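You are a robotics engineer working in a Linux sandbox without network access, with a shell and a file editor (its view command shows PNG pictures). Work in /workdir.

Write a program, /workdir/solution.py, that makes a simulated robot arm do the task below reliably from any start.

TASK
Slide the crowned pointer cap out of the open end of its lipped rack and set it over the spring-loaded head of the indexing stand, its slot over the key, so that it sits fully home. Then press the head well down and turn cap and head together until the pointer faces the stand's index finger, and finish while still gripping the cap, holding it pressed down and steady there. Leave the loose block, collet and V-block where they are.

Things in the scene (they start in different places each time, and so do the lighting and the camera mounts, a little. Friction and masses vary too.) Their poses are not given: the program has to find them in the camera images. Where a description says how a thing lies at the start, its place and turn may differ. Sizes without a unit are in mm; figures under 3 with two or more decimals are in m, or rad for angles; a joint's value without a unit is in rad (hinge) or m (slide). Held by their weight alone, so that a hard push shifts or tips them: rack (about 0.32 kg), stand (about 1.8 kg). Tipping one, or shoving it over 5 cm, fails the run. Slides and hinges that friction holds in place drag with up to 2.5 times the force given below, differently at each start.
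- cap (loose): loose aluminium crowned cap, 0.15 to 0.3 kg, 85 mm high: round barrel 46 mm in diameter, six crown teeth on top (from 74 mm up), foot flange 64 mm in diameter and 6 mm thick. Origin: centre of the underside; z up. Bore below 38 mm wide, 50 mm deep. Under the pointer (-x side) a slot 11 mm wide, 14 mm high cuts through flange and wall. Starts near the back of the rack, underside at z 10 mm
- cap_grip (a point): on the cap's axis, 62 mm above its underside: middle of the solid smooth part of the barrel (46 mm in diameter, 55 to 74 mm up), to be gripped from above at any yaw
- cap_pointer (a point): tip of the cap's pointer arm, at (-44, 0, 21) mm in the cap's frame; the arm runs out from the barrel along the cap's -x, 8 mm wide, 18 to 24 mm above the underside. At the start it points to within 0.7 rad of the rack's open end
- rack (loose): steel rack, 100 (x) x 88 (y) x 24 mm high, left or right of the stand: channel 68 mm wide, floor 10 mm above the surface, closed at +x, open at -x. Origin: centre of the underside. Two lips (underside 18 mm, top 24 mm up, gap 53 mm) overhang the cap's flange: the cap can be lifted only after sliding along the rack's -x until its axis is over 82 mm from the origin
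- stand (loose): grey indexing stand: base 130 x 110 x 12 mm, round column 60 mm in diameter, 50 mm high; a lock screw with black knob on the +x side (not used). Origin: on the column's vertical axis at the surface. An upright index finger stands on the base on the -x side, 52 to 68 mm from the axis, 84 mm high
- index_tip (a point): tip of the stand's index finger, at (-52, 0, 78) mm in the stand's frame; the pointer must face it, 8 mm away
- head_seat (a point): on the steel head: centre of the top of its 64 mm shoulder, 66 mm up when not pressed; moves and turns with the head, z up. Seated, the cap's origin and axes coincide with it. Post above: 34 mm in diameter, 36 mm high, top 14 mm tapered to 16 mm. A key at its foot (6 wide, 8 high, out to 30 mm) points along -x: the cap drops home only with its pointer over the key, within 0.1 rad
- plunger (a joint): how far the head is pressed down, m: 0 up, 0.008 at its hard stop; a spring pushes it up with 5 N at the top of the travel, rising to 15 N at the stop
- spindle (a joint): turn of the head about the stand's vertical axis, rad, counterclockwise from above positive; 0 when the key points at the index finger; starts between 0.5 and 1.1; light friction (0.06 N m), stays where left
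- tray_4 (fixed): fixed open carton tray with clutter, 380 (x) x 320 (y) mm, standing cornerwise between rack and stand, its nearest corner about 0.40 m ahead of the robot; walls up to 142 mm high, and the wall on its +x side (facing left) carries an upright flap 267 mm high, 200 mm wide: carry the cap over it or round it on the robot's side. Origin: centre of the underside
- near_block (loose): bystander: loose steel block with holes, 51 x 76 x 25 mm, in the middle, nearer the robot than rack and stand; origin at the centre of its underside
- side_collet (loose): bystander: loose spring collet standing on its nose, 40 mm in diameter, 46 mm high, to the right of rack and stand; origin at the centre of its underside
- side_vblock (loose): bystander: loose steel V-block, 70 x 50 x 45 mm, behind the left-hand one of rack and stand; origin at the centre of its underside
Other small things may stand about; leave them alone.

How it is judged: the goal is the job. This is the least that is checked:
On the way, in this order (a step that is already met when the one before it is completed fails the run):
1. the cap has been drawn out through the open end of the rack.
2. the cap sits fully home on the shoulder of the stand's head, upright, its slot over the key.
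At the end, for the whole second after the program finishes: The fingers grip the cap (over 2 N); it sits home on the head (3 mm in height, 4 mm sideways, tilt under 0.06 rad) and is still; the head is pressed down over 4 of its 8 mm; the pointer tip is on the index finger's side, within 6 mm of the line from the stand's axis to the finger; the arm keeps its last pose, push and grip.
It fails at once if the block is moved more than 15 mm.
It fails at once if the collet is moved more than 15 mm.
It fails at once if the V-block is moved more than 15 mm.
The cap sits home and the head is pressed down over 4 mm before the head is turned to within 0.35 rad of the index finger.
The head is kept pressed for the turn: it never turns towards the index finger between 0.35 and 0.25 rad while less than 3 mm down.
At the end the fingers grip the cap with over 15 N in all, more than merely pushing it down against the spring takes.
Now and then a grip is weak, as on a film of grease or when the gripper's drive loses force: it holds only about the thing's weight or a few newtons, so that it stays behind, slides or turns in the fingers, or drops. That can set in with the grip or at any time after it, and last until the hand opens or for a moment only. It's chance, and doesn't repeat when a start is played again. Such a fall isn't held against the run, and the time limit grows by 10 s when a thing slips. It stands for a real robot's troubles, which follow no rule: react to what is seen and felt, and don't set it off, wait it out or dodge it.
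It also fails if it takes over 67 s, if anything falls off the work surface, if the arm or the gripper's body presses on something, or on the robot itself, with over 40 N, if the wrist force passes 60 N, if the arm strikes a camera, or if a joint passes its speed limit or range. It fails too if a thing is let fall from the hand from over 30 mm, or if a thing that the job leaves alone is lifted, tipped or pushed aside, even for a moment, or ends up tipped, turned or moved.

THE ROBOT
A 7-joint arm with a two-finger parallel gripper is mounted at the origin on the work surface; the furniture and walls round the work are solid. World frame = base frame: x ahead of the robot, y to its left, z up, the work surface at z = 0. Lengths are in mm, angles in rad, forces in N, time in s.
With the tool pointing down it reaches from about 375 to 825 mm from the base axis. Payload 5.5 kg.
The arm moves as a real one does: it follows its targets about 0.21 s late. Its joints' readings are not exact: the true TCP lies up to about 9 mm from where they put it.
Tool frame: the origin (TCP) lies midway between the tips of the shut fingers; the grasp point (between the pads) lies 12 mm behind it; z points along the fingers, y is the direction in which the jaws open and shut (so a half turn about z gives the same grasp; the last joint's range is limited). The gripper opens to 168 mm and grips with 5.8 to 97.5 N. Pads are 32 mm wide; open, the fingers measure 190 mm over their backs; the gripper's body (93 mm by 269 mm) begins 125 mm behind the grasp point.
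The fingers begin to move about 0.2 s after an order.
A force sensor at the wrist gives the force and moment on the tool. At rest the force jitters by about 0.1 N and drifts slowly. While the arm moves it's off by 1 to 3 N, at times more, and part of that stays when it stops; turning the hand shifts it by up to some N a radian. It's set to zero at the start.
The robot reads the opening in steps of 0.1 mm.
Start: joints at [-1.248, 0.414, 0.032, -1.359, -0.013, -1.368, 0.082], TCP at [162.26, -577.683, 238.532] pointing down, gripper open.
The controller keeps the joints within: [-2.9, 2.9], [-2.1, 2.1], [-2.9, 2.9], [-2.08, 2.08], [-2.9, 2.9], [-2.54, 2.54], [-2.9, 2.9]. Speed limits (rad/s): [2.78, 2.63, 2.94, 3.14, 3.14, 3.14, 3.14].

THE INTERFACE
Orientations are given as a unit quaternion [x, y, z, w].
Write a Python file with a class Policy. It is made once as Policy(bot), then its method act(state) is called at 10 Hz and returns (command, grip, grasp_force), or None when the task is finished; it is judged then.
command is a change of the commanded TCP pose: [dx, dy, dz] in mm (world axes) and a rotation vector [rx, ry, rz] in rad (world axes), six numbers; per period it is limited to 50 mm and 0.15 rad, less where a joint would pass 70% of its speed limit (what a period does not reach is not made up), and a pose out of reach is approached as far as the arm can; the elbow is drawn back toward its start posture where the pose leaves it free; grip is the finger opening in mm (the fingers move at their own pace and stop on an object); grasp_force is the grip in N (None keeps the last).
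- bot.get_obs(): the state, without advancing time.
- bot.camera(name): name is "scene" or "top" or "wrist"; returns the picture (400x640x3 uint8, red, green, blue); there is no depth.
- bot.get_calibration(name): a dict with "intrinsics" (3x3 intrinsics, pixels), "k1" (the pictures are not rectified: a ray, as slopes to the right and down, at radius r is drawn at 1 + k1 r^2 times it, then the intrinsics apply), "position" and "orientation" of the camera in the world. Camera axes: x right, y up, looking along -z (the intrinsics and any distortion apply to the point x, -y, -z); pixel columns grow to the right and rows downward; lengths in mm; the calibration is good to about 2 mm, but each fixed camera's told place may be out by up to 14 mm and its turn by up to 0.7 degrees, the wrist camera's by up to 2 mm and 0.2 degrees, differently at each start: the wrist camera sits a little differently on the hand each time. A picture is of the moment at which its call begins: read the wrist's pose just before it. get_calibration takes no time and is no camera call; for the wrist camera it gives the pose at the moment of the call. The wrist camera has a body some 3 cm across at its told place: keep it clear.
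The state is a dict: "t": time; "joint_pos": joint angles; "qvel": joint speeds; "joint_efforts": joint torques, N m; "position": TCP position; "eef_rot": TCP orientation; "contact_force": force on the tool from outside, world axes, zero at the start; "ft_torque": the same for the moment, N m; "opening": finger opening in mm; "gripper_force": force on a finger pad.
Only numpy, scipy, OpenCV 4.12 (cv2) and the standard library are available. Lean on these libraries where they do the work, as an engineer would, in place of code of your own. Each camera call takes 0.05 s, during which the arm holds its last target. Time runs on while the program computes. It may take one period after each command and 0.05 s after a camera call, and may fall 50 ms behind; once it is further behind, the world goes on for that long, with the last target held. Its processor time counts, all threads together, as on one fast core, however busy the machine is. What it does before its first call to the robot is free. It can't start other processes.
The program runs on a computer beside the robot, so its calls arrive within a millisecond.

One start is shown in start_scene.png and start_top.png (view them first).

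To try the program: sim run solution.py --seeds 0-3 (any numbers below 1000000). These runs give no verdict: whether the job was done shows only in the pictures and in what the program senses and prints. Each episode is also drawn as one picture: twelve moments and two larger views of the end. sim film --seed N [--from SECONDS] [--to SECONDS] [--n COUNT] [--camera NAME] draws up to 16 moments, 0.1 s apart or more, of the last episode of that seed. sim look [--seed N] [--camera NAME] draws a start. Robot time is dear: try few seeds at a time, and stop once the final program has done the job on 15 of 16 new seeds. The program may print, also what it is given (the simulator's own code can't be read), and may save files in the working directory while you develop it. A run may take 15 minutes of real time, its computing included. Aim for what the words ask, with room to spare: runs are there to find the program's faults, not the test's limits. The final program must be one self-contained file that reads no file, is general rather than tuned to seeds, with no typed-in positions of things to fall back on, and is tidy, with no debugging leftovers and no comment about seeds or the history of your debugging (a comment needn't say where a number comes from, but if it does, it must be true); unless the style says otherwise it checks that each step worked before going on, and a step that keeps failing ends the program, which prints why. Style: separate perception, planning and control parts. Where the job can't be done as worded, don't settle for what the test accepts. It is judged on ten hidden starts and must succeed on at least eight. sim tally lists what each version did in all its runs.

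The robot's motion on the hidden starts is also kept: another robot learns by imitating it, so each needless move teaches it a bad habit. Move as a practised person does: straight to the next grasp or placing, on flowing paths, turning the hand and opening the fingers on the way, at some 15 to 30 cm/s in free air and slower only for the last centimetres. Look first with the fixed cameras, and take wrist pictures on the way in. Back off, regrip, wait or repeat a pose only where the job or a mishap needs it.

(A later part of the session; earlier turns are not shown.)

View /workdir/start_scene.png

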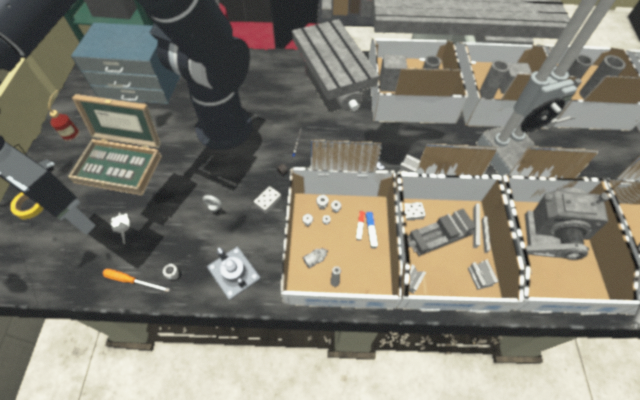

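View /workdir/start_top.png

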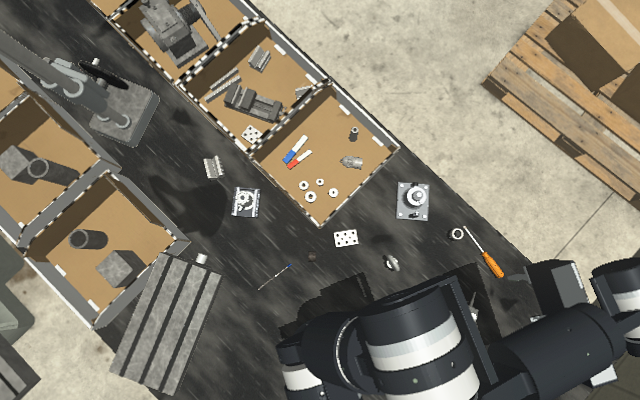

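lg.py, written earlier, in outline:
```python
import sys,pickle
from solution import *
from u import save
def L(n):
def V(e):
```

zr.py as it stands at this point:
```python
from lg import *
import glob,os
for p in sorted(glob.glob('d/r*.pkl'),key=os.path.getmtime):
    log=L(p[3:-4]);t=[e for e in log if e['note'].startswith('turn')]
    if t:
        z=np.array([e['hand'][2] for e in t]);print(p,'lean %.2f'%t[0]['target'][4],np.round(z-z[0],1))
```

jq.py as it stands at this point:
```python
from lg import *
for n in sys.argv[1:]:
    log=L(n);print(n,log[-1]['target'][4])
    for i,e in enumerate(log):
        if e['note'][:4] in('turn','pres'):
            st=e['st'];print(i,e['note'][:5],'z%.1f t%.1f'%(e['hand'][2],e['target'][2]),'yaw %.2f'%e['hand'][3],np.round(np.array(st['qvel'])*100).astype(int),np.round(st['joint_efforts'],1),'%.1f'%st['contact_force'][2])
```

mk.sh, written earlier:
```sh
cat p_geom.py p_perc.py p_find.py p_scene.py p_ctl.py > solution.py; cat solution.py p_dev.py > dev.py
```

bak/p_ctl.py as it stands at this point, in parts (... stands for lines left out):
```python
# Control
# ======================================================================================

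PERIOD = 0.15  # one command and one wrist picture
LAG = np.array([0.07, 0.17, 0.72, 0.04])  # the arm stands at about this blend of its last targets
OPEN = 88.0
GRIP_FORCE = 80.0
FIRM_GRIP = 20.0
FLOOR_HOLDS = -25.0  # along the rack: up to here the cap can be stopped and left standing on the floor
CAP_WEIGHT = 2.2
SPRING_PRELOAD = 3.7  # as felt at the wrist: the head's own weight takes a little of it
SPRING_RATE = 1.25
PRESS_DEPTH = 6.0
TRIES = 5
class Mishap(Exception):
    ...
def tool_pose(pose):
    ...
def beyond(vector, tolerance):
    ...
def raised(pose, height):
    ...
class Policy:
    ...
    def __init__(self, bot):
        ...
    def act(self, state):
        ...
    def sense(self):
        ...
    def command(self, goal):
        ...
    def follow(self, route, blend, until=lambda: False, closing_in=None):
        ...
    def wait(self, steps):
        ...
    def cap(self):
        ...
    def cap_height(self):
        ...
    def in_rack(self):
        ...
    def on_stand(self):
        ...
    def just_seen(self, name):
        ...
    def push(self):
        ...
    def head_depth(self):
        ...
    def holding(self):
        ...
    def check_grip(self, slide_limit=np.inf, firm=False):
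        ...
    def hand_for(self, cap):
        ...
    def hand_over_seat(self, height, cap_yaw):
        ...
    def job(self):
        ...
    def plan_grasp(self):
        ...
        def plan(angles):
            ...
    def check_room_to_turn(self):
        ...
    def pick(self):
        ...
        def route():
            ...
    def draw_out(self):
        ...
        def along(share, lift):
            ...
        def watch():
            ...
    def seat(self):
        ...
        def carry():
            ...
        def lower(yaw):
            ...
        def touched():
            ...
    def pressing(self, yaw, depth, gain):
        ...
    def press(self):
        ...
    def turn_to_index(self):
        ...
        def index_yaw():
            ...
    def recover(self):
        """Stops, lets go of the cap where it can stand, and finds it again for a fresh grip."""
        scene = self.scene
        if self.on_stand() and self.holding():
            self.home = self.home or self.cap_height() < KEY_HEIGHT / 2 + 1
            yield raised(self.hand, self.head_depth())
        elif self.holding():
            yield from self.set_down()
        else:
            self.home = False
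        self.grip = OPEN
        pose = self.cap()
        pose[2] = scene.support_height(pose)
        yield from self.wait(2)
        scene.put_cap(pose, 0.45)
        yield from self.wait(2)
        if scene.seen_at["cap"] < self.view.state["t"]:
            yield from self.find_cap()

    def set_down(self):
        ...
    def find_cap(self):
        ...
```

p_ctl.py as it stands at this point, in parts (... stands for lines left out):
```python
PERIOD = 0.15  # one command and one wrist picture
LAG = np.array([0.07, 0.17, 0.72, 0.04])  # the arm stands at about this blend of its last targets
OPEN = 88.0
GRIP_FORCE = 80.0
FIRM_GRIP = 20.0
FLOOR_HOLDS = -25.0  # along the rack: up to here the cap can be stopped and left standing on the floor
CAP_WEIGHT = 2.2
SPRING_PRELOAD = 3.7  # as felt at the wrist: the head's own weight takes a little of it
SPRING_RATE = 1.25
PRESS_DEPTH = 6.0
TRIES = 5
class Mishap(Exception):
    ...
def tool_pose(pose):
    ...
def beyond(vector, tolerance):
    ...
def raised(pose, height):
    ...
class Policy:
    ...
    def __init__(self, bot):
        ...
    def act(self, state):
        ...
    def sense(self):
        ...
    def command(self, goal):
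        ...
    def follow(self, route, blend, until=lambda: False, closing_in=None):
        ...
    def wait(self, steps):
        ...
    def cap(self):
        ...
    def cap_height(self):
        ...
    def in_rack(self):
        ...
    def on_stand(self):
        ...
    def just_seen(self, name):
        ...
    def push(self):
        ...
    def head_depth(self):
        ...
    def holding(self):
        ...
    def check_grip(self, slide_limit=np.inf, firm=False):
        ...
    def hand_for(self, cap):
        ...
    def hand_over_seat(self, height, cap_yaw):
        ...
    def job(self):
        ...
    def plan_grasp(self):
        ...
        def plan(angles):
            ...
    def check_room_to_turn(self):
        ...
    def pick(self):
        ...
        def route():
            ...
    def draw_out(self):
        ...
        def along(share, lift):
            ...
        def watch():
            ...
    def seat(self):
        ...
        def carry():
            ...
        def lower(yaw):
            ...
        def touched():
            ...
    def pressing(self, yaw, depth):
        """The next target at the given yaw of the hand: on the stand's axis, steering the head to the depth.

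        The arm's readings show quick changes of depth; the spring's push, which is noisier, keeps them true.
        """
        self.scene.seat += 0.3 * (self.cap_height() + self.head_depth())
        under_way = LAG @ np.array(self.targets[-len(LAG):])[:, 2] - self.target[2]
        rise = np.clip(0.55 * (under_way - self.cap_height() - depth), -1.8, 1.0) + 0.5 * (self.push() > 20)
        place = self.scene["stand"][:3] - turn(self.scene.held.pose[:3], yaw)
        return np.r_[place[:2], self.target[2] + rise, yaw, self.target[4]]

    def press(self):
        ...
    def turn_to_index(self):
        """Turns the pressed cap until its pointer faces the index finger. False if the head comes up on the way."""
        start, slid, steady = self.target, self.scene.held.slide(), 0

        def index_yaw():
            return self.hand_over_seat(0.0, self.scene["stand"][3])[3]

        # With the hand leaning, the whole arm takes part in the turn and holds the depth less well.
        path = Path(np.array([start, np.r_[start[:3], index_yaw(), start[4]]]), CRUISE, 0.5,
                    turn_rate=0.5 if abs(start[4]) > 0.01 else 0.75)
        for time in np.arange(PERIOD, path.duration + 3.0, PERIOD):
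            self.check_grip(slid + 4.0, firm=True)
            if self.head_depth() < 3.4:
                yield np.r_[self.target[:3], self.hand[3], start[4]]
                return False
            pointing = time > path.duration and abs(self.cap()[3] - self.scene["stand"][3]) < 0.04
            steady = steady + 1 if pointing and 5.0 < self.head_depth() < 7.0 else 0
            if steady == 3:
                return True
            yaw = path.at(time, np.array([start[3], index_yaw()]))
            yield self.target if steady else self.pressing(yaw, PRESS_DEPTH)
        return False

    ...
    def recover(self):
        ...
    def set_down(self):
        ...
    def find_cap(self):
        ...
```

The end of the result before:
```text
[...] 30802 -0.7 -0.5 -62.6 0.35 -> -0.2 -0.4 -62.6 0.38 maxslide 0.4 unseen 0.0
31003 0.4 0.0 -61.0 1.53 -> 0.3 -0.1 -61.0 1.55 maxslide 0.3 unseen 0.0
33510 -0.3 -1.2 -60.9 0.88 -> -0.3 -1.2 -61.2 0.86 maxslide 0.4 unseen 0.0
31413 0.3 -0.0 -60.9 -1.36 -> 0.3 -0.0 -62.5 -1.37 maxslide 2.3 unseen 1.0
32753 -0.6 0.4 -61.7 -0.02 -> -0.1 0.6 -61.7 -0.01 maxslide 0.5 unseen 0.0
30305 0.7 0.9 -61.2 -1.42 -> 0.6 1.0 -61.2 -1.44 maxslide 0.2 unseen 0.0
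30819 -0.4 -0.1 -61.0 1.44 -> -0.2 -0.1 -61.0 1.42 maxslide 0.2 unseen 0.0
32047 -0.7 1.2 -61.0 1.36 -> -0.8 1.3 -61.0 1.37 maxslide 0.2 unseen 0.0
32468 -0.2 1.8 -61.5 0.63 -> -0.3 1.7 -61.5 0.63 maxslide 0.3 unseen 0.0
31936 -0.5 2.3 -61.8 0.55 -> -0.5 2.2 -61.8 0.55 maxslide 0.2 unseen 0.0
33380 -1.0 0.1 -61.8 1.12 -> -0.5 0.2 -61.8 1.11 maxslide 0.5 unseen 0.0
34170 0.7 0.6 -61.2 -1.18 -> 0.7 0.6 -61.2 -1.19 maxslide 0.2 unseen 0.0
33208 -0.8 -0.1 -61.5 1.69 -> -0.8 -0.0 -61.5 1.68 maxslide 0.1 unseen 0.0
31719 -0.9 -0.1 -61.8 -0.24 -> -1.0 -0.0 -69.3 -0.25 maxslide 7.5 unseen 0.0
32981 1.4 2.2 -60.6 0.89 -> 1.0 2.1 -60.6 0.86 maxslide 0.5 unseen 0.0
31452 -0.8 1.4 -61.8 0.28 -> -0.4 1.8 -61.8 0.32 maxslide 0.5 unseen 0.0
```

```bash
cd /workdir; cat > rp2.py <<'E'
from lg import *
for n in sys.argv[1:]:
    log=L(n);H=None
    for i,e in enumerate(log):
        if not e['held']: H=None;continue
        if H is None: H=HeldCap(e['held']['pose'].copy());continue
        v=V(e);x=e['x'];hand=hand_pose(e['vst']);hand[3]=e['hand'][3]+wrap(hand[3]-e['hand'][3])
        v.obstacles=[(TRAY.solid,x[:4]),(STAND.solid,x[4:8]),(RACK.solid,x[8:12])]
        p=H.pose.copy();H.observe(v,hand,e['note'].startswith('draw'))
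        if abs(H.pose[2]-p[2])>0 or H.unseen:print(n,i,e['note'],f(hand),f(H.pose),H.unseen,'g',e['st']['gripper_force'],f(e['st']['contact_force']),e['held'].get('dbg'))
E
python3 rp2.py 33001 31413 33510 31719; python3 lg.py 33001 | tail -25 | cut -c1-200
```

```text
33001 68 press 506.2 327.3 124.6 -0.59 -0.9 0.8 -56.7 1.71 0 g 25.5404001210956 -1.3 0.7 2.9 (array([ -1.44,   0.56, -59.81,   1.75]), np.float64(0.6237623762376238), np.float32(0.7753714))
33001 69 press 506.6 327.4 123.2 -0.59 -0.8 0.7 -57.2 1.74 0 g 25.540050790586974 -1.8 0.3 3.3 (array([ -1.48,   0.58, -58.78,   1.77]), np.float64(0.6176470588235294), np.float32(0.76948655))
31413 79 press 470.2 274.8 120.5 2.87 0.4 -0.0 -58.6 -1.42 0 g 73.61390522553847 -4.4 1.7 6.8 (array([  2.35,   0.05, -55.07,  -1.42]), np.float64(0.5491803278688525), np.float32(0.58747804))
31413 80 press 470.4 274.8 120.0 2.87 0.4 -0.1 -58.6 -1.43 0 g 73.61641223571041 -3.9 1.8 6.9 (array([  2.28,  -0.02, -55.07,  -1.43]), np.float64(0.5), np.float32(0.58449495))
31413 110 turn_to_index 470.3 275.5 125.8 2.30 0.3 -0.0 -62.5 -1.42 1 g 80.00955037038352 -4.2 -1.2 8.2 (array([  0.24,  -0.04, -62.51,  -1.44]), np.float64(0.48598130841121495), np.float32(0.40771857))
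31719 49 seat/follow 392.0 290.2 88.7 -0.56 -0.6 0.1 -68.8 -0.23 0 g 79.99908484518528 -2.2 2.2 -5.5 (array([  1.86,   0.67, -61.56,  -0.24]), np.float64(0.6942148760330579), np.float32(0.8000236))
31719 50 seat/follow 392.9 290.3 112.9 -0.56 -0.5 -0.1 -69.3 -0.24 0 g 80.00090003013611 -3.5 1.7 -4.1 (array([  1.92,   0.72, -61.38,  -0.24]), np.float64(0.6942148760330579), np.float32(0.80064505))
62 9.51 seat/foll h 507.8 328.2 137.4 -0.58 |e -0.5 0.3 -6.1 |F -1.0 0.9 -1.9 |o45.6 g26 |S 507.2 329.5 2.0 0.33 k0.78 |H -0.6 0.8 -61.3 1.70 (-0.7 0.9 -61.3 1.71 s0.53)
63 9.66 seat/foll h 507.6 328.2 134.8 -0.59 |e -0.3 0.3 -5.9 |F -1.2 1.4 -1.8 |o45.6 g26 |S 507.2 329.5 2.0 0.33 k0.78 |H -0.6 0.8 -61.3 1.70 (-0.7 0.9 -61.3 1.71 s0.55)
64 9.81 seat/foll h 507.3 328.1 132.2 -0.59 |e -0.0 0.3 -5.3 |F -1.1 0.6 -2.4 |o45.6 g26 |S 507.2 329.4 2.0 0.33 k0.78 |H -0.6 0.8 -61.3 1.70 (-0.7 0.9 -61.3 1.70 s0.51)
65 9.96 seat/foll h 507.1 328.0 129.7 -0.59 |e 0.2 0.4 -4.1 |F -0.9 0.7 -1.7 |o45.6 g26 |S 507.2 329.4 2.0 0.33 k0.78 |H -0.6 0.8 -61.3 1.70 (-0.7 0.9 -61.3 1.71 s0.52)
66 10.11 press h 506.9 327.8 127.6 -0.59 |e 0.4 0.6 -3.5 |F -1.0 1.1 2.4 |o45.6 g26 |S 507.2 329.4 2.1 0.33 k0.78 |H -0.6 0.8 -61.3 1.71 (-1.1 0.7 -61.3 1.73 s0.56)
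67 10.26 press h 506.5 327.6 125.9 -0.59 |e 0.8 0.8 -3.5 |F -0.5 1.9 2.2 |o45.7 g26 |S 507.2 329.4 2.1 0.33 k0.78 |H -0.7 0.8 -61.3 1.70 (-1.5 0.7 -61.3 1.69 s0.53)
68 10.41 press h 506.2 327.3 124.2 -0.59 |e 1.8 0.8 -3.8 |F -1.3 0.7 2.9 |o45.7 g26 |S 507.2 329.4 2.1 0.33 k0.78 |H -1.4 0.6 -59.8 1.73 SL (-1.4 0.6 -59.8 1.75 s0.62)
69 10.56 press h 506.8 327.5 122.7 -0.59 |e 1.2 0.6 -3.7 |F -1.8 0.3 3.3 |o45.7 g26 |S 507.2 329.4 2.1 0.33 k0.78 |H -1.5 0.6 -58.8 1.75 (-1.5 0.6 -58.8 1.77 s0.62)
70 10.71 press h 507.5 327.7 121.1 -0.61 |e 0.4 0.4 -2.5 |F -3.2 1.2 4.7 |o45.2 g80 |S 507.1 329.4 2.1 0.33 k0.78 |H -1.5 0.6 -58.8 1.75 (-1.2 0.7 -58.8 1.76 s0.48)
71 10.86 press h 507.9 327.8 119.9 -0.63 |e 0.0 0.3 -1.4 |F -2.5 1.1 6.3 |o45.2 g80 |S 507.1 329.4 2.1 0.33 k0.78 |H -1.5 0.6 -58.8 1.75 (-1.2 0.7 -58.8 1.77 s0.48)
72 11.01 press h 507.9 327.9 119.4 -0.64 |e -0.0 0.2 -1.2 |F -1.7 1.0 6.3 |o45.2 g80 |S 507.1 329.4 2.1 0.33 k0.78 |H -1.4 0.6 -58.8 1.76 (-1.3 0.7 -58.8 1.76 s0.44)
73 11.16 press h 508.0 327.9 119.2 -0.64 |e -0.1 0.2 -1.2 |F -2.1 0.8 6.5 |o45.2 g80 |S 507.1 329.4 2.1 0.33 k0.78 |H -1.4 0.6 -58.8 1.76 (-1.2 0.7 -58.8 1.77 s0.49)
74 11.31 turn_to_i h 508.0 327.9 118.9 -0.64 |e -0.2 0.2 -1.3 |F -2.0 0.6 7.1 |o45.2 g80 |S 507.1 329.4 2.0 0.33 k0.78 |H -1.4 0.6 -58.8 1.76 (-1.3 0.6 -58.8 1.77 s0.49)
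75 11.46 turn_to_i h 508.0 327.9 118.7 -0.65 |e -0.3 0.1 -1.2 |F -1.6 0.5 7.1 |o45.2 g80 |S 507.0 329.4 2.0 0.33 k0.78 |H -1.4 0.6 -58.8 1.76 (-1.2 0.7 -58.8 1.76 s0.48)
76 11.61 turn_to_i h 508.0 328.0 118.5 -0.66 |e -0.5 0.0 -1.1 |F -1.1 0.1 7.9 |o45.2 g80 |S 507.0 329.4 2.0 0.33 k0.78 |H -1.4 0.6 -58.8 1.76 (-1.3 0.6 -58.8 1.77 s0.50)
77 11.76 turn_to_i h 508.1 328.0 118.4 -0.70 |e -0.7 -0.1 -1.1 |F -1.2 0.1 7.7 |o45.2 g80 |S 507.0 329.4 2.0 0.33 k0.78 |H -1.4 0.6 -58.8 1.76 (-2.0 0.3 -58.8 1.75 s0.39)
78 11.91 turn_to_i h 508.1 328.0 118.3 -0.79 |e -0.8 -0.2 -1.0 |F -1.3 1.5 8.3 |o45.2 g80 |S 507.1 329.4 2.0 0.33 k0.78 |H -1.4 0.6 -58.8 1.75 (-1.2 0.7 -58.8 1.72 s0.50)
79 12.06 turn_to_i h 508.3 328.0 118.3 -0.90 |e -1.1 -0.2 -1.1 |F 0.1 0.4 7.1 |o45.2 g80 |S 507.2 329.4 2.0 0.33 k0.78 |H -1.4 0.6 -58.8 1.75 (-1.3 0.7 -58.8 1.71 s0.51)
80 12.21 turn_to_i h 508.4 328.0 118.1 -1.02 |e -1.2 -0.2 -1.0 |F 0.3 -0.4 8.7 |o45.2 g80 |S 507.3 329.3 2.0 0.33 k0.78 |H -1.4 0.6 -58.8 1.74 (-1.2 0.6 -58.8 1.73 s0.51)
81 12.36 turn_to_i h 508.4 328.0 117.9 -1.13 |e -1.3 -0.2 -0.8 |F -0.9 -2.3 7.9 |o45.2 g80 |S 507.4 329.3 2.0 0.33 k0.78 |H -1.4 0.6 -58.8 1.74 (-1.3 0.5 -58.8 1.73 s0.50)
82 12.51 turn_to_i h 508.6 328.1 117.8 -1.24 |e -1.4 -0.1 -0.8 |F -2.7 -3.0 8.1 |o45.2 g80 |S 507.5 329.4 2.0 0.33 k0.78 |H -1.4 0.6 -58.8 1.74 (-1.2 0.5 -58.8 1.74 s0.54)
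83 12.66 turn_to_i h 508.8 328.1 117.6 -1.33 |e -1.5 -0.2 -0.7 |F -3.1 -2.1 8.0 |o45.2 g80 |S 507.6 329.4 2.0 0.33 k0.78 |H -1.4 0.6 -58.8 1.74 (-1.3 0.5 -58.8 1.73 s0.51)
84 12.81 turn_to_i h 508.9 328.3 117.5 -1.38 |e -1.7 -0.4 -0.6 |F -2.9 -3.4 9.0 |o45.2 g80 |S 507.7 329.3 2.0 0.33 k0.78 |H -1.4 0.6 -58.8 1.74 (-1.4 0.5 -58.8 1.75 s0.53)
85 12.96 turn_to_i h 509.0 328.4 117.5 -1.40 |e -1.8 -0.5 -0.5 |F -3.1 -3.2 9.0 |o45.2 g80 |S 507.7 329.3 2.0 0.33 k0.78 |H -1.4 0.6 -58.8 1.74 (-1.6 0.9 -58.8 1.73 s0.49)
86 13.11  h 509.0 328.4 117.5 -1.41 |e -1.8 -0.5 -0.5 |F -3.1 -3.6 9.0 |o45.2 g80 |S 507.7 329.3 2.0 0.33 k0.78 |H -1.4 0.6 -58.8 1.74 (-1.4 0.6 -58.8 1.73 s0.58)
```

```bash
cd /workdir; sed -i 's/^FIRM_GRIP = 20.0/FIRM_GRIP = 40.0/' p_ctl.py; sh mk.sh; sim run dev.py --seeds 10,15,20,23 2>&1 | tail -40; python3 zr.py | tail -4; cat inj.py
```

```text
seed 10: ran (18.92 s, 0.28 s of it while the program computed)
  peaks (forces smoothed over 0.04 s; joint_speed as a share of its limit): {'wrist_N': 11.23, 'joint_speed': 0.42}
  printed:
    log d/r32468.pkl
seed 15: ran (18.93 s, 0.28 s of it while the program computed)
  peaks (forces smoothed over 0.04 s; joint_speed as a share of its limit): {'wrist_N': 24.28, 'joint_speed': 0.41}
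  printed:
    log d/r31936.pkl
seed 20: ran (17.98 s, 0.38 s of it while the program computed)
  peaks (forces smoothed over 0.04 s; joint_speed as a share of its limit): {'wrist_N': 9.66, 'joint_speed': 0.24}
  printed:
    log d/r34170.pkl
    12.6 s: the cap slides in the fingers.
seed 23: ran (16.25 s, 0.3 s of it while the program computed)
  peaks (forces smoothed over 0.04 s; joint_speed as a share of its limit): {'wrist_N': 11.53, 'joint_speed': 0.38}
  printed:
    log d/r31719.pkl
seed 10 drawn, picture: /workdir/pics/film_56_10.png
seed 15 drawn, picture: /workdir/pics/film_56_15.png
seed 20 drawn, picture: /workdir/pics/film_56_20.png
seed 23 drawn, picture: /workdir/pics/film_56_23.png
4 run
d/r31719.pkl lean 0.00 [ 0.  -0.8 -1.3 -1.3 -1.7 -1.9 -1.9 -1.7 -1.6 -1.5 -1.5 -1.5]
d/r32468.pkl lean 0.10 [ 0.  -0.3 -0.6 -0.8 -1.3 -1.4 -1.4 -1.5 -1.5 -1.4 -1.4 -1.3 -1.1 -0.7 -0.1  0.5  0.2 -0.7 -2.  -2.2 -2.1 -1.7 -1.5]
d/r34170.pkl lean 0.00 [ 0.  -0.9 -1.6 -1.9 -1.7 -1.3 -1.1 -1.2 -1.3 -1.3 -1.3]
d/r31936.pkl lean 0.10 [ 0.  -0.3 -0.5 -0.8 -1.2 -1.  -1.  -1.1 -1.1 -0.8 -0.3  0.4  1.3  0.7 -0.4 -1.1 -1.8 -2.1 -2.2 -3.1 -3.  -2.8 -2.2 -1.9]

_Q=Policy
class Policy(_Q):
    _t=None
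    def act(s,st):
        r=super().act(st)
        if r is None: return r
        h=s.scene.held
        if s._t is None and h is not None and (COND): s._t=st['t']; print('inject',s._t,s.hand)
        if s._t is not None and st['t']<s._t+DUR: return r[0],GRIP,FORCE
        return r
```

```bash
cd /workdir; python3 lg.py 34170 9.8 30 | cut -c1-190; python3 jq.py 31936 | tail -26
```

View /workdir/pics/film_56_20.png

```text
63 9.88 seat/foll h 447.2 282.6 181.3 2.22 |e 0.5 1.8 -29.9 |F 3.8 -8.4 -1.9 |o45.4 g50 |S 446.8 285.0 4.3 0.50 k0.54 |H 0.8 0.6 -61.1 -1.18
64 10.03 seat/foll h 448.8 283.4 168.1 2.22 |e -1.2 1.2 -24.9 |F 3.9 -8.1 -2.0 |o45.4 g50 |S 446.7 285.1 4.2 0.50 k0.54 |H 0.8 0.6 -61.1 -1.18
65 10.18 seat/foll h 447.8 283.7 155.2 2.22 |e -0.2 1.1 -16.3 |F 2.7 -7.9 -2.9 |o45.4 g50 |S 446.7 285.3 4.1 0.50 k0.54 |H 0.8 0.6 -61.1 -1.18
66 10.32 seat/foll h 447.6 284.2 146.2 2.22 |e -0.1 0.8 -10.1 |F 3.7 -8.4 -2.5 |o45.4 g50 |S 446.6 285.3 4.0 0.50 k0.54 |H 0.8 0.6 -61.1 -1.18
67 10.47 seat/foll h 448.0 284.3 141.0 2.22 |e -0.5 0.8 -7.4 |F 3.3 -8.2 -2.2 |o45.4 g50 |S 446.5 285.4 3.9 0.50 k0.54 |H 0.8 0.5 -61.1 -1.18
68 10.62 seat/foll h 448.6 284.0 137.8 2.22 |e -1.2 1.1 -6.6 |F 3.6 -7.5 -1.9 |o45.4 g50 |S 446.5 285.4 3.8 0.50 k0.54 |H 0.8 0.5 -61.1 -1.18
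69 10.78 seat/foll h 447.7 284.1 134.7 2.22 |e -0.3 1.1 -5.5 |F 3.8 -7.4 -1.9 |o45.4 g50 |S 446.5 285.5 3.8 0.50 k0.54 |H 0.8 0.5 -61.1 -1.18
70 10.93 seat/foll h 447.0 284.2 131.7 2.22 |e 0.3 1.0 -4.3 |F 4.6 -6.1 -1.8 |o45.4 g50 |S 446.5 285.5 3.8 0.50 k0.54 |H 0.8 0.5 -61.1 -1.18
71 11.07 seat/foll h 446.6 284.1 129.3 2.22 |e 0.7 1.0 -3.7 |F 5.8 -5.9 -2.0 |o45.4 g50 |S 446.4 285.5 3.8 0.50 k0.54 |H 0.8 0.5 -61.1 -1.18
72 11.22 press h 446.7 284.3 128.0 2.22 |e 0.6 0.9 -3.5 |F 3.1 -7.0 2.9 |o45.4 g50 |S 446.4 285.5 3.7 0.50 k0.54 |H 0.8 0.5 -61.1 -1.18
73 11.38 press h 446.8 284.4 126.4 2.22 |e 0.4 0.8 -2.7 |F 2.8 -8.1 4.4 |o45.4 g50 |S 446.4 285.5 3.7 0.50 k0.54 |H 0.8 0.5 -61.1 -1.18
74 11.53 press h 447.1 284.5 125.2 2.22 |e 0.2 0.7 -2.1 |F 3.1 -8.9 4.6 |o45.4 g50 |S 446.4 285.6 3.6 0.50 k0.54 |H 0.8 0.5 -61.1 -1.18
75 11.68 press h 447.2 284.7 124.4 2.22 |e 0.0 0.5 -1.9 |F 3.0 -8.4 4.4 |o45.4 g50 |S 446.3 285.6 3.6 0.50 k0.54 |H 0.8 0.5 -61.1 -1.18
76 11.82 press h 447.3 284.9 123.8 2.22 |e -0.1 0.4 -1.9 |F 2.9 -8.0 4.4 |o45.4 g50 |S 446.3 285.6 3.5 0.50 k0.54 |H 0.7 0.5 -61.1 -1.17
77 11.97 press h 447.3 285.0 123.2 2.22 |e -0.2 0.3 -1.9 |F 3.1 -8.5 4.6 |o45.5 g50 |S 446.3 285.6 3.5 0.50 k0.54 |H 0.7 0.5 -61.1 -1.17
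78 12.12 press h 447.3 285.1 122.6 2.22 |e 0.1 0.8 -2.9 |F 3.6 -8.4 4.5 |o45.5 g50 |S 446.3 285.6 3.5 0.50 k0.54 |H 0.4 1.0 -58.4 -1.17 SL
79 12.28 press h 447.3 285.2 121.9 2.22 |e -0.4 0.2 -3.3 |F 3.2 -8.7 4.5 |o45.5 g50 |S 446.3 285.6 3.5 0.50 k0.54 |H 0.5 0.4 -57.5 -1.15
80 12.43 press h 447.4 285.5 120.5 2.22 |e -0.5 -0.0 -2.5 |F 3.7 -8.0 4.3 |o45.5 g50 |S 446.3 285.6 3.5 0.50 k0.54 |H 0.5 0.4 -57.5 -1.14
81 12.57 recover h 447.1 285.3 119.4 2.22 |e 0.0 0.0 2.3 |F 3.8 -7.4 4.3 |o45.5 g50 |S 446.3 285.6 3.5 0.50 k0.54 |H 0.3 0.3 -53.1 -1.10 SL
82 12.72 recover/w h 447.1 285.4 119.2 2.22 |e -0.0 -0.0 2.4 |F 2.6 -9.0 3.2 |o45.5 g50 |S 446.3 285.6 3.4 0.50 k0.54 |H 0.2 0.9 -52.2 -1.11
83 12.88 recover/w h 448.2 286.4 120.8 2.22 |e -1.1 -1.1 0.8 |F 2.1 -7.5 1.6 |o45.5 g50 |S 446.3 285.5 3.4 0.50 k0.54 |H 0.2 0.9 -52.2 -1.11
84 13.03 recover/w h 448.0 285.8 122.0 2.22 |e -0.9 -0.5 -0.4 |F 3.5 -7.7 0.1 |o59.0 g0 |S 446.3 285.5 3.4 0.50 k0.54
85 13.18 recover/w h 447.6 285.3 122.2 2.22 |e -0.4 0.0 -0.6 |F 3.3 -7.6 -0.2 |o85.1 g0 |S 446.2 285.5 3.4 0.50 k0.54 |C 447.9 286.2 66.0 1.16
86 13.32 pick/foll h 447.3 285.2 122.1 2.22 |e 0.1 0.3 -0.0 |F 3.3 -7.6 -0.1 |o87.8 g0 |S 446.2 285.5 3.4 0.50 k0.54 |C 447.9 285.8 66.0 1.15
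87 13.53 pick/foll h 447.2 285.1 122.1 2.22 |e 0.7 0.7 3.2 |F 3.3 -7.6 -0.1 |o88.0 g0 |S 446.2 285.5 3.3 0.50 k0.54 |C 447.9 285.8 66.0 1.15
88 13.68 pick/foll h 447.4 285.1 122.8 2.25 |e 0.6 0.8 4.2 |F 3.2 -7.9 -0.3 |o88.0 g0 |S 446.2 285.4 3.3 0.50 k0.54 |C 447.9 285.9 66.0 1.15
89 13.83 pick/wait h 446.9 284.6 123.6 2.31 |e 1.0 1.2 3.3 |F 4.2 -7.1 -0.5 |o88.0 g0 |S 446.2 285.5 3.3 0.50 k0.54 |C 447.8 286.0 66.0 1.16
90 13.98 pick/wait h 446.5 285.0 124.4 2.35 |e 1.4 0.9 2.6 |F 4.0 -7.4 -0.4 |o88.0 g0 |S 446.3 285.5 3.3 0.50 k0.54 |C 447.9 286.1 66.0 1.16
91 14.13 pick h 447.4 285.7 125.9 2.37 |e 0.5 0.2 1.1 |F 4.3 -7.2 -0.4 |o74.5 g0 |S 446.3 285.4 3.3 0.50 k0.54 |C 447.9 285.9 66.0 1.16
92 14.28 press h 448.1 285.7 127.0 2.37 |e -1.5 -0.4 -1.8 |F 3.6 -7.0 -3.6 |o45.3 g80 |S 446.4 285.4 3.3 0.50 k0.54 |C 447.9 285.8 66.0 1.16 |H 0.2 0.1 -61.0 -1.21
93 14.43 press h 447.9 284.9 127.5 2.37 |e -1.2 0.8 -4.1 |F 3.9 -7.1 -2.3 |o45.2 g80 |S 446.4 285.4 3.3 0.50 k0.54 |H 0.0 0.5 -61.0 -1.22
94 14.58 press h 446.9 284.8 127.6 2.37 |e -0.1 0.9 -6.0 |F 4.1 -7.4 -2.5 |o45.2 g80 |S 446.4 285.4 3.3 0.50 k0.54 |H 0.0 0.5 -61.0 -1.23
95 14.73 press h 447.5 285.8 126.8 2.37 |e -0.7 -0.1 -6.8 |F 4.2 -7.7 2.1 |o45.2 g80 |S 446.4 285.4 3.3 0.50 k0.54 |H 0.0 0.5 -61.0 -1.24
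96 14.88 press h 447.6 285.9 124.2 2.37 |e -0.8 -0.1 -4.3 |F 2.7 -8.3 5.0 |o45.2 g80 |S 446.4 285.4 3.3 0.50 k0.54 |H 0.0 0.5 -61.0 -1.24
97 15.03 turn_to_i h 447.7 285.9 122.0 2.37 |e -0.9 -0.1 -2.2 |F 3.8 -7.4 7.2 |o45.2 g80 |S 446.4 285.4 3.3 0.50 k0.54 |H 0.0 0.6 -61.0 -1.25
98 15.18 turn_to_i h 447.5 285.9 121.1 2.37 |e -0.7 -0.1 -1.2 |F 5.3 -6.6 8.6 |o45.2 g80 |S 446.4 285.4 3.3 0.50 k0.54 |H -0.0 0.6 -61.0 -1.25
99 15.33 turn_to_i h 446.6 285.3 120.4 2.37 |e 0.2 0.5 -0.1 |F 5.6 -6.3 10.0 |o45.2 g80 |S 446.4 285.4 3.2 0.50 k0.54 |H -0.0 0.6 -61.0 -1.25
100 15.48 turn_to_i h 446.1 284.9 120.1 2.32 |e 0.8 0.8 0.7 |F 3.9 -7.2 10.2 |o45.2 g80 |S 446.4 285.5 3.2 0.50 k0.54 |H 0.0 0.6 -61.0 -1.25
101 15.63 turn_to_i h 446.4 285.2 120.3 2.24 |e 0.4 0.5 0.6 |F 3.1 -8.4 9.0 |o45.2 g80 |S 446.3 285.5 3.2 0.50 k0.54 |H 0.0 0.6 -61.0 -1.25
102 15.78 turn_to_i h 447.0 285.5 120.6 2.14 |e -0.2 0.1 0.2 |F 3.9 -9.4 8.0 |o45.2 g80 |S 446.2 285.4 3.2 0.50 k0.54 |H 0.0 0.6 -61.0 -1.25
103 15.93 turn_to_i h 447.7 285.3 120.9 2.03 |e -1.0 0.3 -0.0 |F 3.5 -9.7 8.7 |o45.2 g80 |S 446.1 285.5 3.2 0.50 k0.54 |H 0.0 0.6 -61.0 -1.25
104 16.08 turn_to_i h 447.8 285.2 120.8 1.92 |e -1.3 0.4 0.0 |F 2.3 -10.5 8.2 |o45.2 g80 |S 445.9 285.5 3.2 0.50 k0.54 |H 0.1 0.6 -61.0 -1.25
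105 16.23 turn_to_i h 447.8 285.1 120.7 1.84 |e -1.5 0.4 0.1 |F 2.7 -10.9 8.1 |o45.2 g80 |S 445.8 285.5 3.1 0.50 k0.54 |H 0.1 0.6 -61.0 -1.25
106 16.38 turn_to_i h 447.7 285.1 120.7 1.78 |e -1.3 0.5 0.1 |F 2.5 -11.9 9.1 |o45.2 g80 |S 445.7 285.5 3.1 0.50 k0.54 |H 0.1 0.6 -61.0 -1.25
107 16.53 turn_to_i h 447.6 285.1 120.7 1.76 |e -1.2 0.5 0.1 |F 2.7 -12.4 9.2 |o45.2 g80 |S 445.6 285.5 3.1 0.50 k0.54 |H 0.1 0.6 -61.0 -1.25
108 16.68  h 447.6 285.0 120.7 1.76 |e -1.2 0.5 0.0 |F 2.5 -11.7 8.8 |o45.2 g80 |S 445.6 285.5 3.1 0.50 k0.54 |H 0.1 0.6 -61.0 -1.25
89 press z126.0 t124.2 yaw 0.36 [-3 -1  5 -2 -3  1  2] [ -17.9 -102.3    7.    15.2   -4.3    4.2    0.5] 6.8
90 press z125.5 t123.9 yaw 0.36 [-3 -1  5 -2 -3  1  2] [ -17.9 -101.7    7.    15.    -4.3    4.3    0.5] 7.6
91 turn_ z125.1 t123.5 yaw 0.36 [-3 -1  5 -2 -3  1  2] [ -17.8 -101.4    7.2   14.9   -4.2    4.3    0.6] 8.0
92 turn_ z124.8 t123.3 yaw 0.36 [-2 -1  4 -2 -3  1  3] [ -17.3 -100.7    6.8   14.7   -4.2    4.4    0.6] 8.2
93 turn_ z124.6 t123.2 yaw 0.35 [ 0 -1  1 -2 -1  3 14] [ -12.3 -100.6    3.2   13.9   -4.1    4.1    0.7] 8.8
94 turn_ z124.3 t123.2 yaw 0.32 [ 0 -1  0 -3  0  4 32] [ 19.  -99.3 -12.9  13.   -4.2   3.8   0.8] 9.4
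95 turn_ z123.9 t123.3 yaw 0.27 [ 7 -1 -7 -3  0  6 48] [ 26.3 -99.  -28.4  12.5  -1.8   3.6   0.8] 9.2
96 turn_ z124.1 t123.1 yaw 0.20 [ 9 -1 -9 -3  1  5 53] [ 18.9 -98.1 -23.1  12.    1.4   3.1   0.8] 9.0
97 turn_ z124.1 t123.1 yaw 0.12 [ 9  0 -9 -3  1  6 55] [ 18.4 -97.4 -24.1  12.1   1.3   3.1   0.8] 9.5
98 turn_ z124.0 t123.2 yaw 0.05 [ 9  0 -8 -3  1  5 53] [ 17.5 -97.5 -23.3  12.3   1.2   3.2   0.8] 10.1
99 turn_ z124.0 t123.3 yaw -0.02 [ 9  0 -9 -2  1  5 56] [ 20.1 -94.6 -25.1  12.4   1.3   3.1   0.8] 9.6
100 turn_ z124.3 t123.2 yaw -0.10 [ 9  0 -9 -2  0  4 55] [ 17.2 -88.5 -23.3  12.6   1.3   3.2   0.8] 9.5
101 turn_ z124.8 t122.8 yaw -0.17 [ 9  0 -8 -2  0  4 56] [ 19.2 -78.1 -24.3  13.    1.4   3.3   0.8] 8.6
102 turn_ z125.6 t122.1 yaw -0.25 [ 9  0 -9 -1  0  4 59] [ 20.6 -60.6 -24.8  13.5   1.5   3.5   0.8] 6.5
103 turn_ z126.4 t121.3 yaw -0.32 [ 9  1 -8 -1  0  4 56] [ 17.9 -45.1 -22.4  13.7   1.3   3.5   0.7] 7.2
104 turn_ z125.8 t121.0 yaw -0.40 [ 9  2 -8 -1  0  4 56] [ 21.1 -47.7 -22.4  13.6   0.7   3.4   0.8] 8.3
105 turn_ z124.7 t121.0 yaw -0.47 [ 9  3 -8  0  0  3 59] [ 23.  -48.4 -22.1  13.5   0.1   3.3   0.8] 8.3
106 turn_ z124.0 t121.0 yaw -0.55 [ 9  3 -8  0  0  2 58] [ 21.4 -48.9 -19.3  13.8  -0.9   3.1   0.8] 8.6
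107 turn_ z123.3 t121.3 yaw -0.62 [ 7  2 -5  0 -2  1 46] [ 17.5 -51.7 -15.3  14.9  -1.8   2.8   0.7] 9.6
108 turn_ z123.0 t121.3 yaw -0.67 [ 2  0  0  0 -4  0 25] [ 12.6 -55.8 -11.3  12.9  -1.6   3.2   0.6] 10.5
109 turn_ z123.0 t121.8 yaw -0.69 [ 0  0  2 -1 -2  1 11] [ -1.5 -74.1   9.8  10.6  -5.3   3.    0.6] 11.1
110 turn_ z122.0 t123.0 yaw -0.69 [-1 -1  5  0 -6  0  6] [-19.8 -95.   10.8   7.5  -1.2   2.4   0.7] 26.3
111 turn_ z122.1 t123.8 yaw -0.69 [-3 -2  6 -1 -4  0  4] [-15.  -95.   12.    9.4  -1.1   2.1   0.7] 19.3
112 turn_ z122.3 t124.1 yaw -0.69 [-3 -2  6 -1 -4  0  4] [-14.3 -98.7   9.9  12.5  -1.6   1.    0.7] 11.2
113 turn_ z122.9 t124.1 yaw -0.69 [-3 -2  6 -1 -4  0  3] [-14.  -98.1  10.5  13.   -1.5   0.4   0.7] 10.7
114 turn_ z123.2 t124.1 yaw -0.69 [-3 -2  5 -2 -4  0  3] [-14.  -97.9  10.6  13.   -1.5   0.6   0.7] 10.2
```

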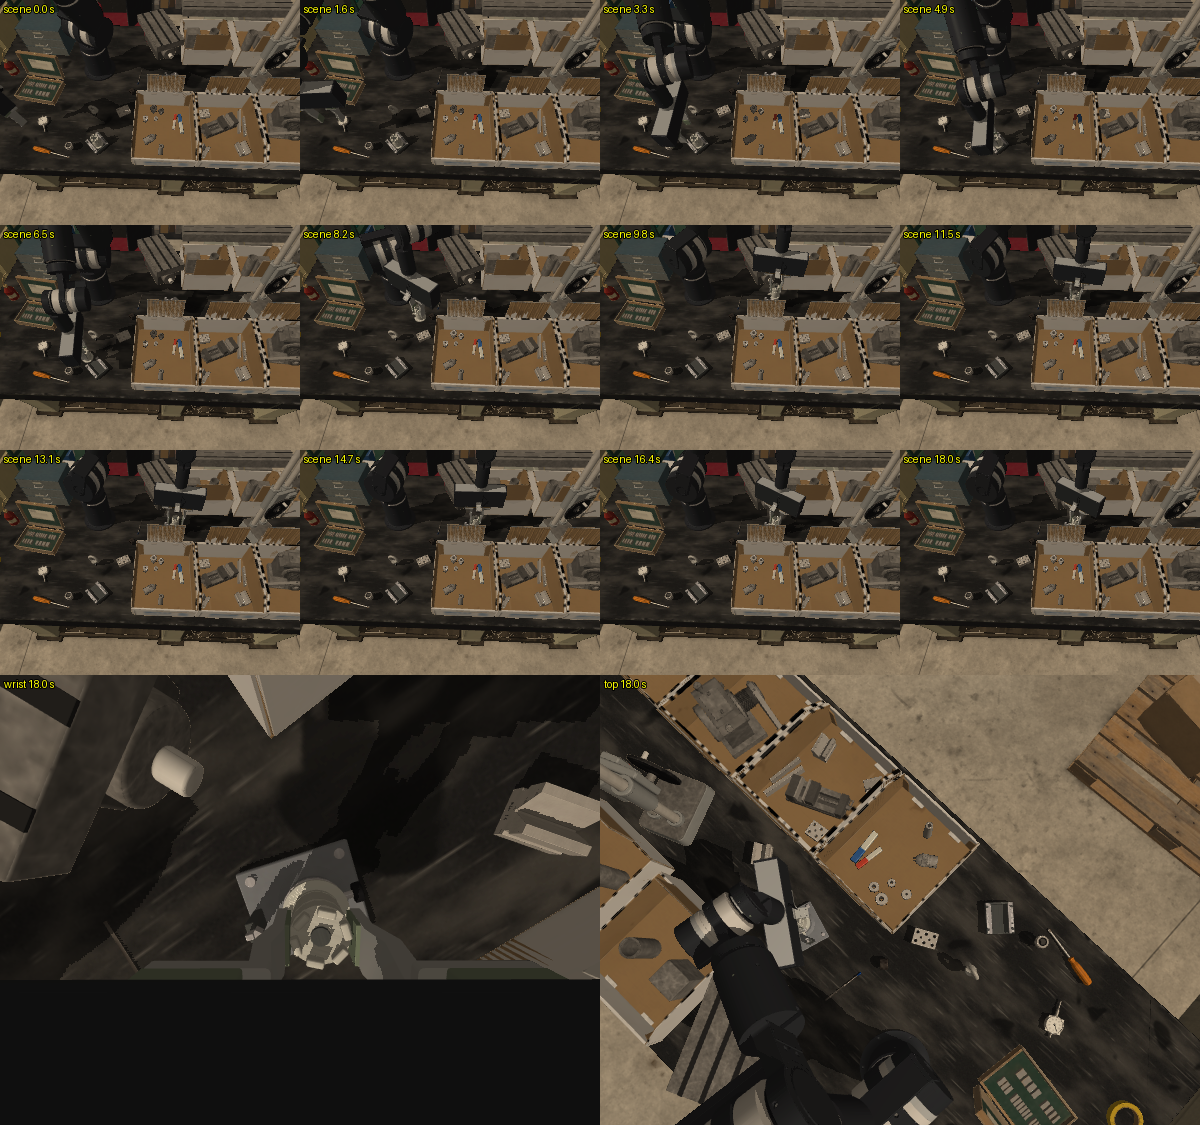

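```bash
cd /workdir; sed -i 's/turn_rate=0.5 if abs/turn_rate=0.38 if abs/; s/np.clip(0.55 \* (under_way/np.clip(0.45 * (under_way/' p_ctl.py; sh mk.sh; . ./inj.sh
inj "s.in_rack() and to_local(s.scene['rack'],s.cap()[:3])[0]<-50" 1.0 0 5.8; sim run devi.py --seeds 15 2>&1 | grep -v drawn
inj "s.drawn and s.hand[2]>76" 0.45 60 80; sed -i 's/if scene.seen_at\["cap"\] < self.view.state\["t"\]:/if True:/' devi.py;  sim run devi.py --seeds 22 2>&1 | grep -v drawn
inj "s.home and s.cap()[3]-s.scene['stand'][3]<0.5" 0.8 0 5.8; sim run devi.py --seeds 21 2>&1 | grep -v drawn
```

```text
seed 15: ran (19.88 s, 0.33 s of it while the program computed)
  peaks (forces smoothed over 0.04 s; joint_speed as a share of its limit): {'wrist_N': 11.65, 'joint_speed': 0.36}
  printed:
    log d/r31936.pkl
    inject 7.2083 [ 4.83397319e+02  3.10354020e+02  7.52253043e+01 -6.87087280e-01
      1.00000000e-01]
    7.6 s: the grip is weak.
1 run
seed 22: ran (19.64 s, 0.39 s of it while the program computed)
  peaks (forces smoothed over 0.04 s; joint_speed as a share of its limit): {'wrist_N': 15.1, 'joint_speed': 0.28}
  printed:
    log d/r33208.pkl
    inject 5.85 [ 4.20389749e+02 -2.68472326e+02  7.61889336e+01 -1.62738761e+00
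      1.00000000e-01]
    6.5 s: the cap has left the fingers.
1 run
seed 21: ran (18.91 s, 0.26 s of it while the program computed)
  peaks (forces smoothed over 0.04 s; joint_speed as a share of its limit): {'wrist_N': 10.34, 'joint_speed': 0.26}
  printed:
    log d/r33380.pkl
    inject 13.3 [ 505.28976324 -268.57771336  123.74871681   -1.00501043    0.        ]
    13.5 s: the grip is weak.
1 run
```

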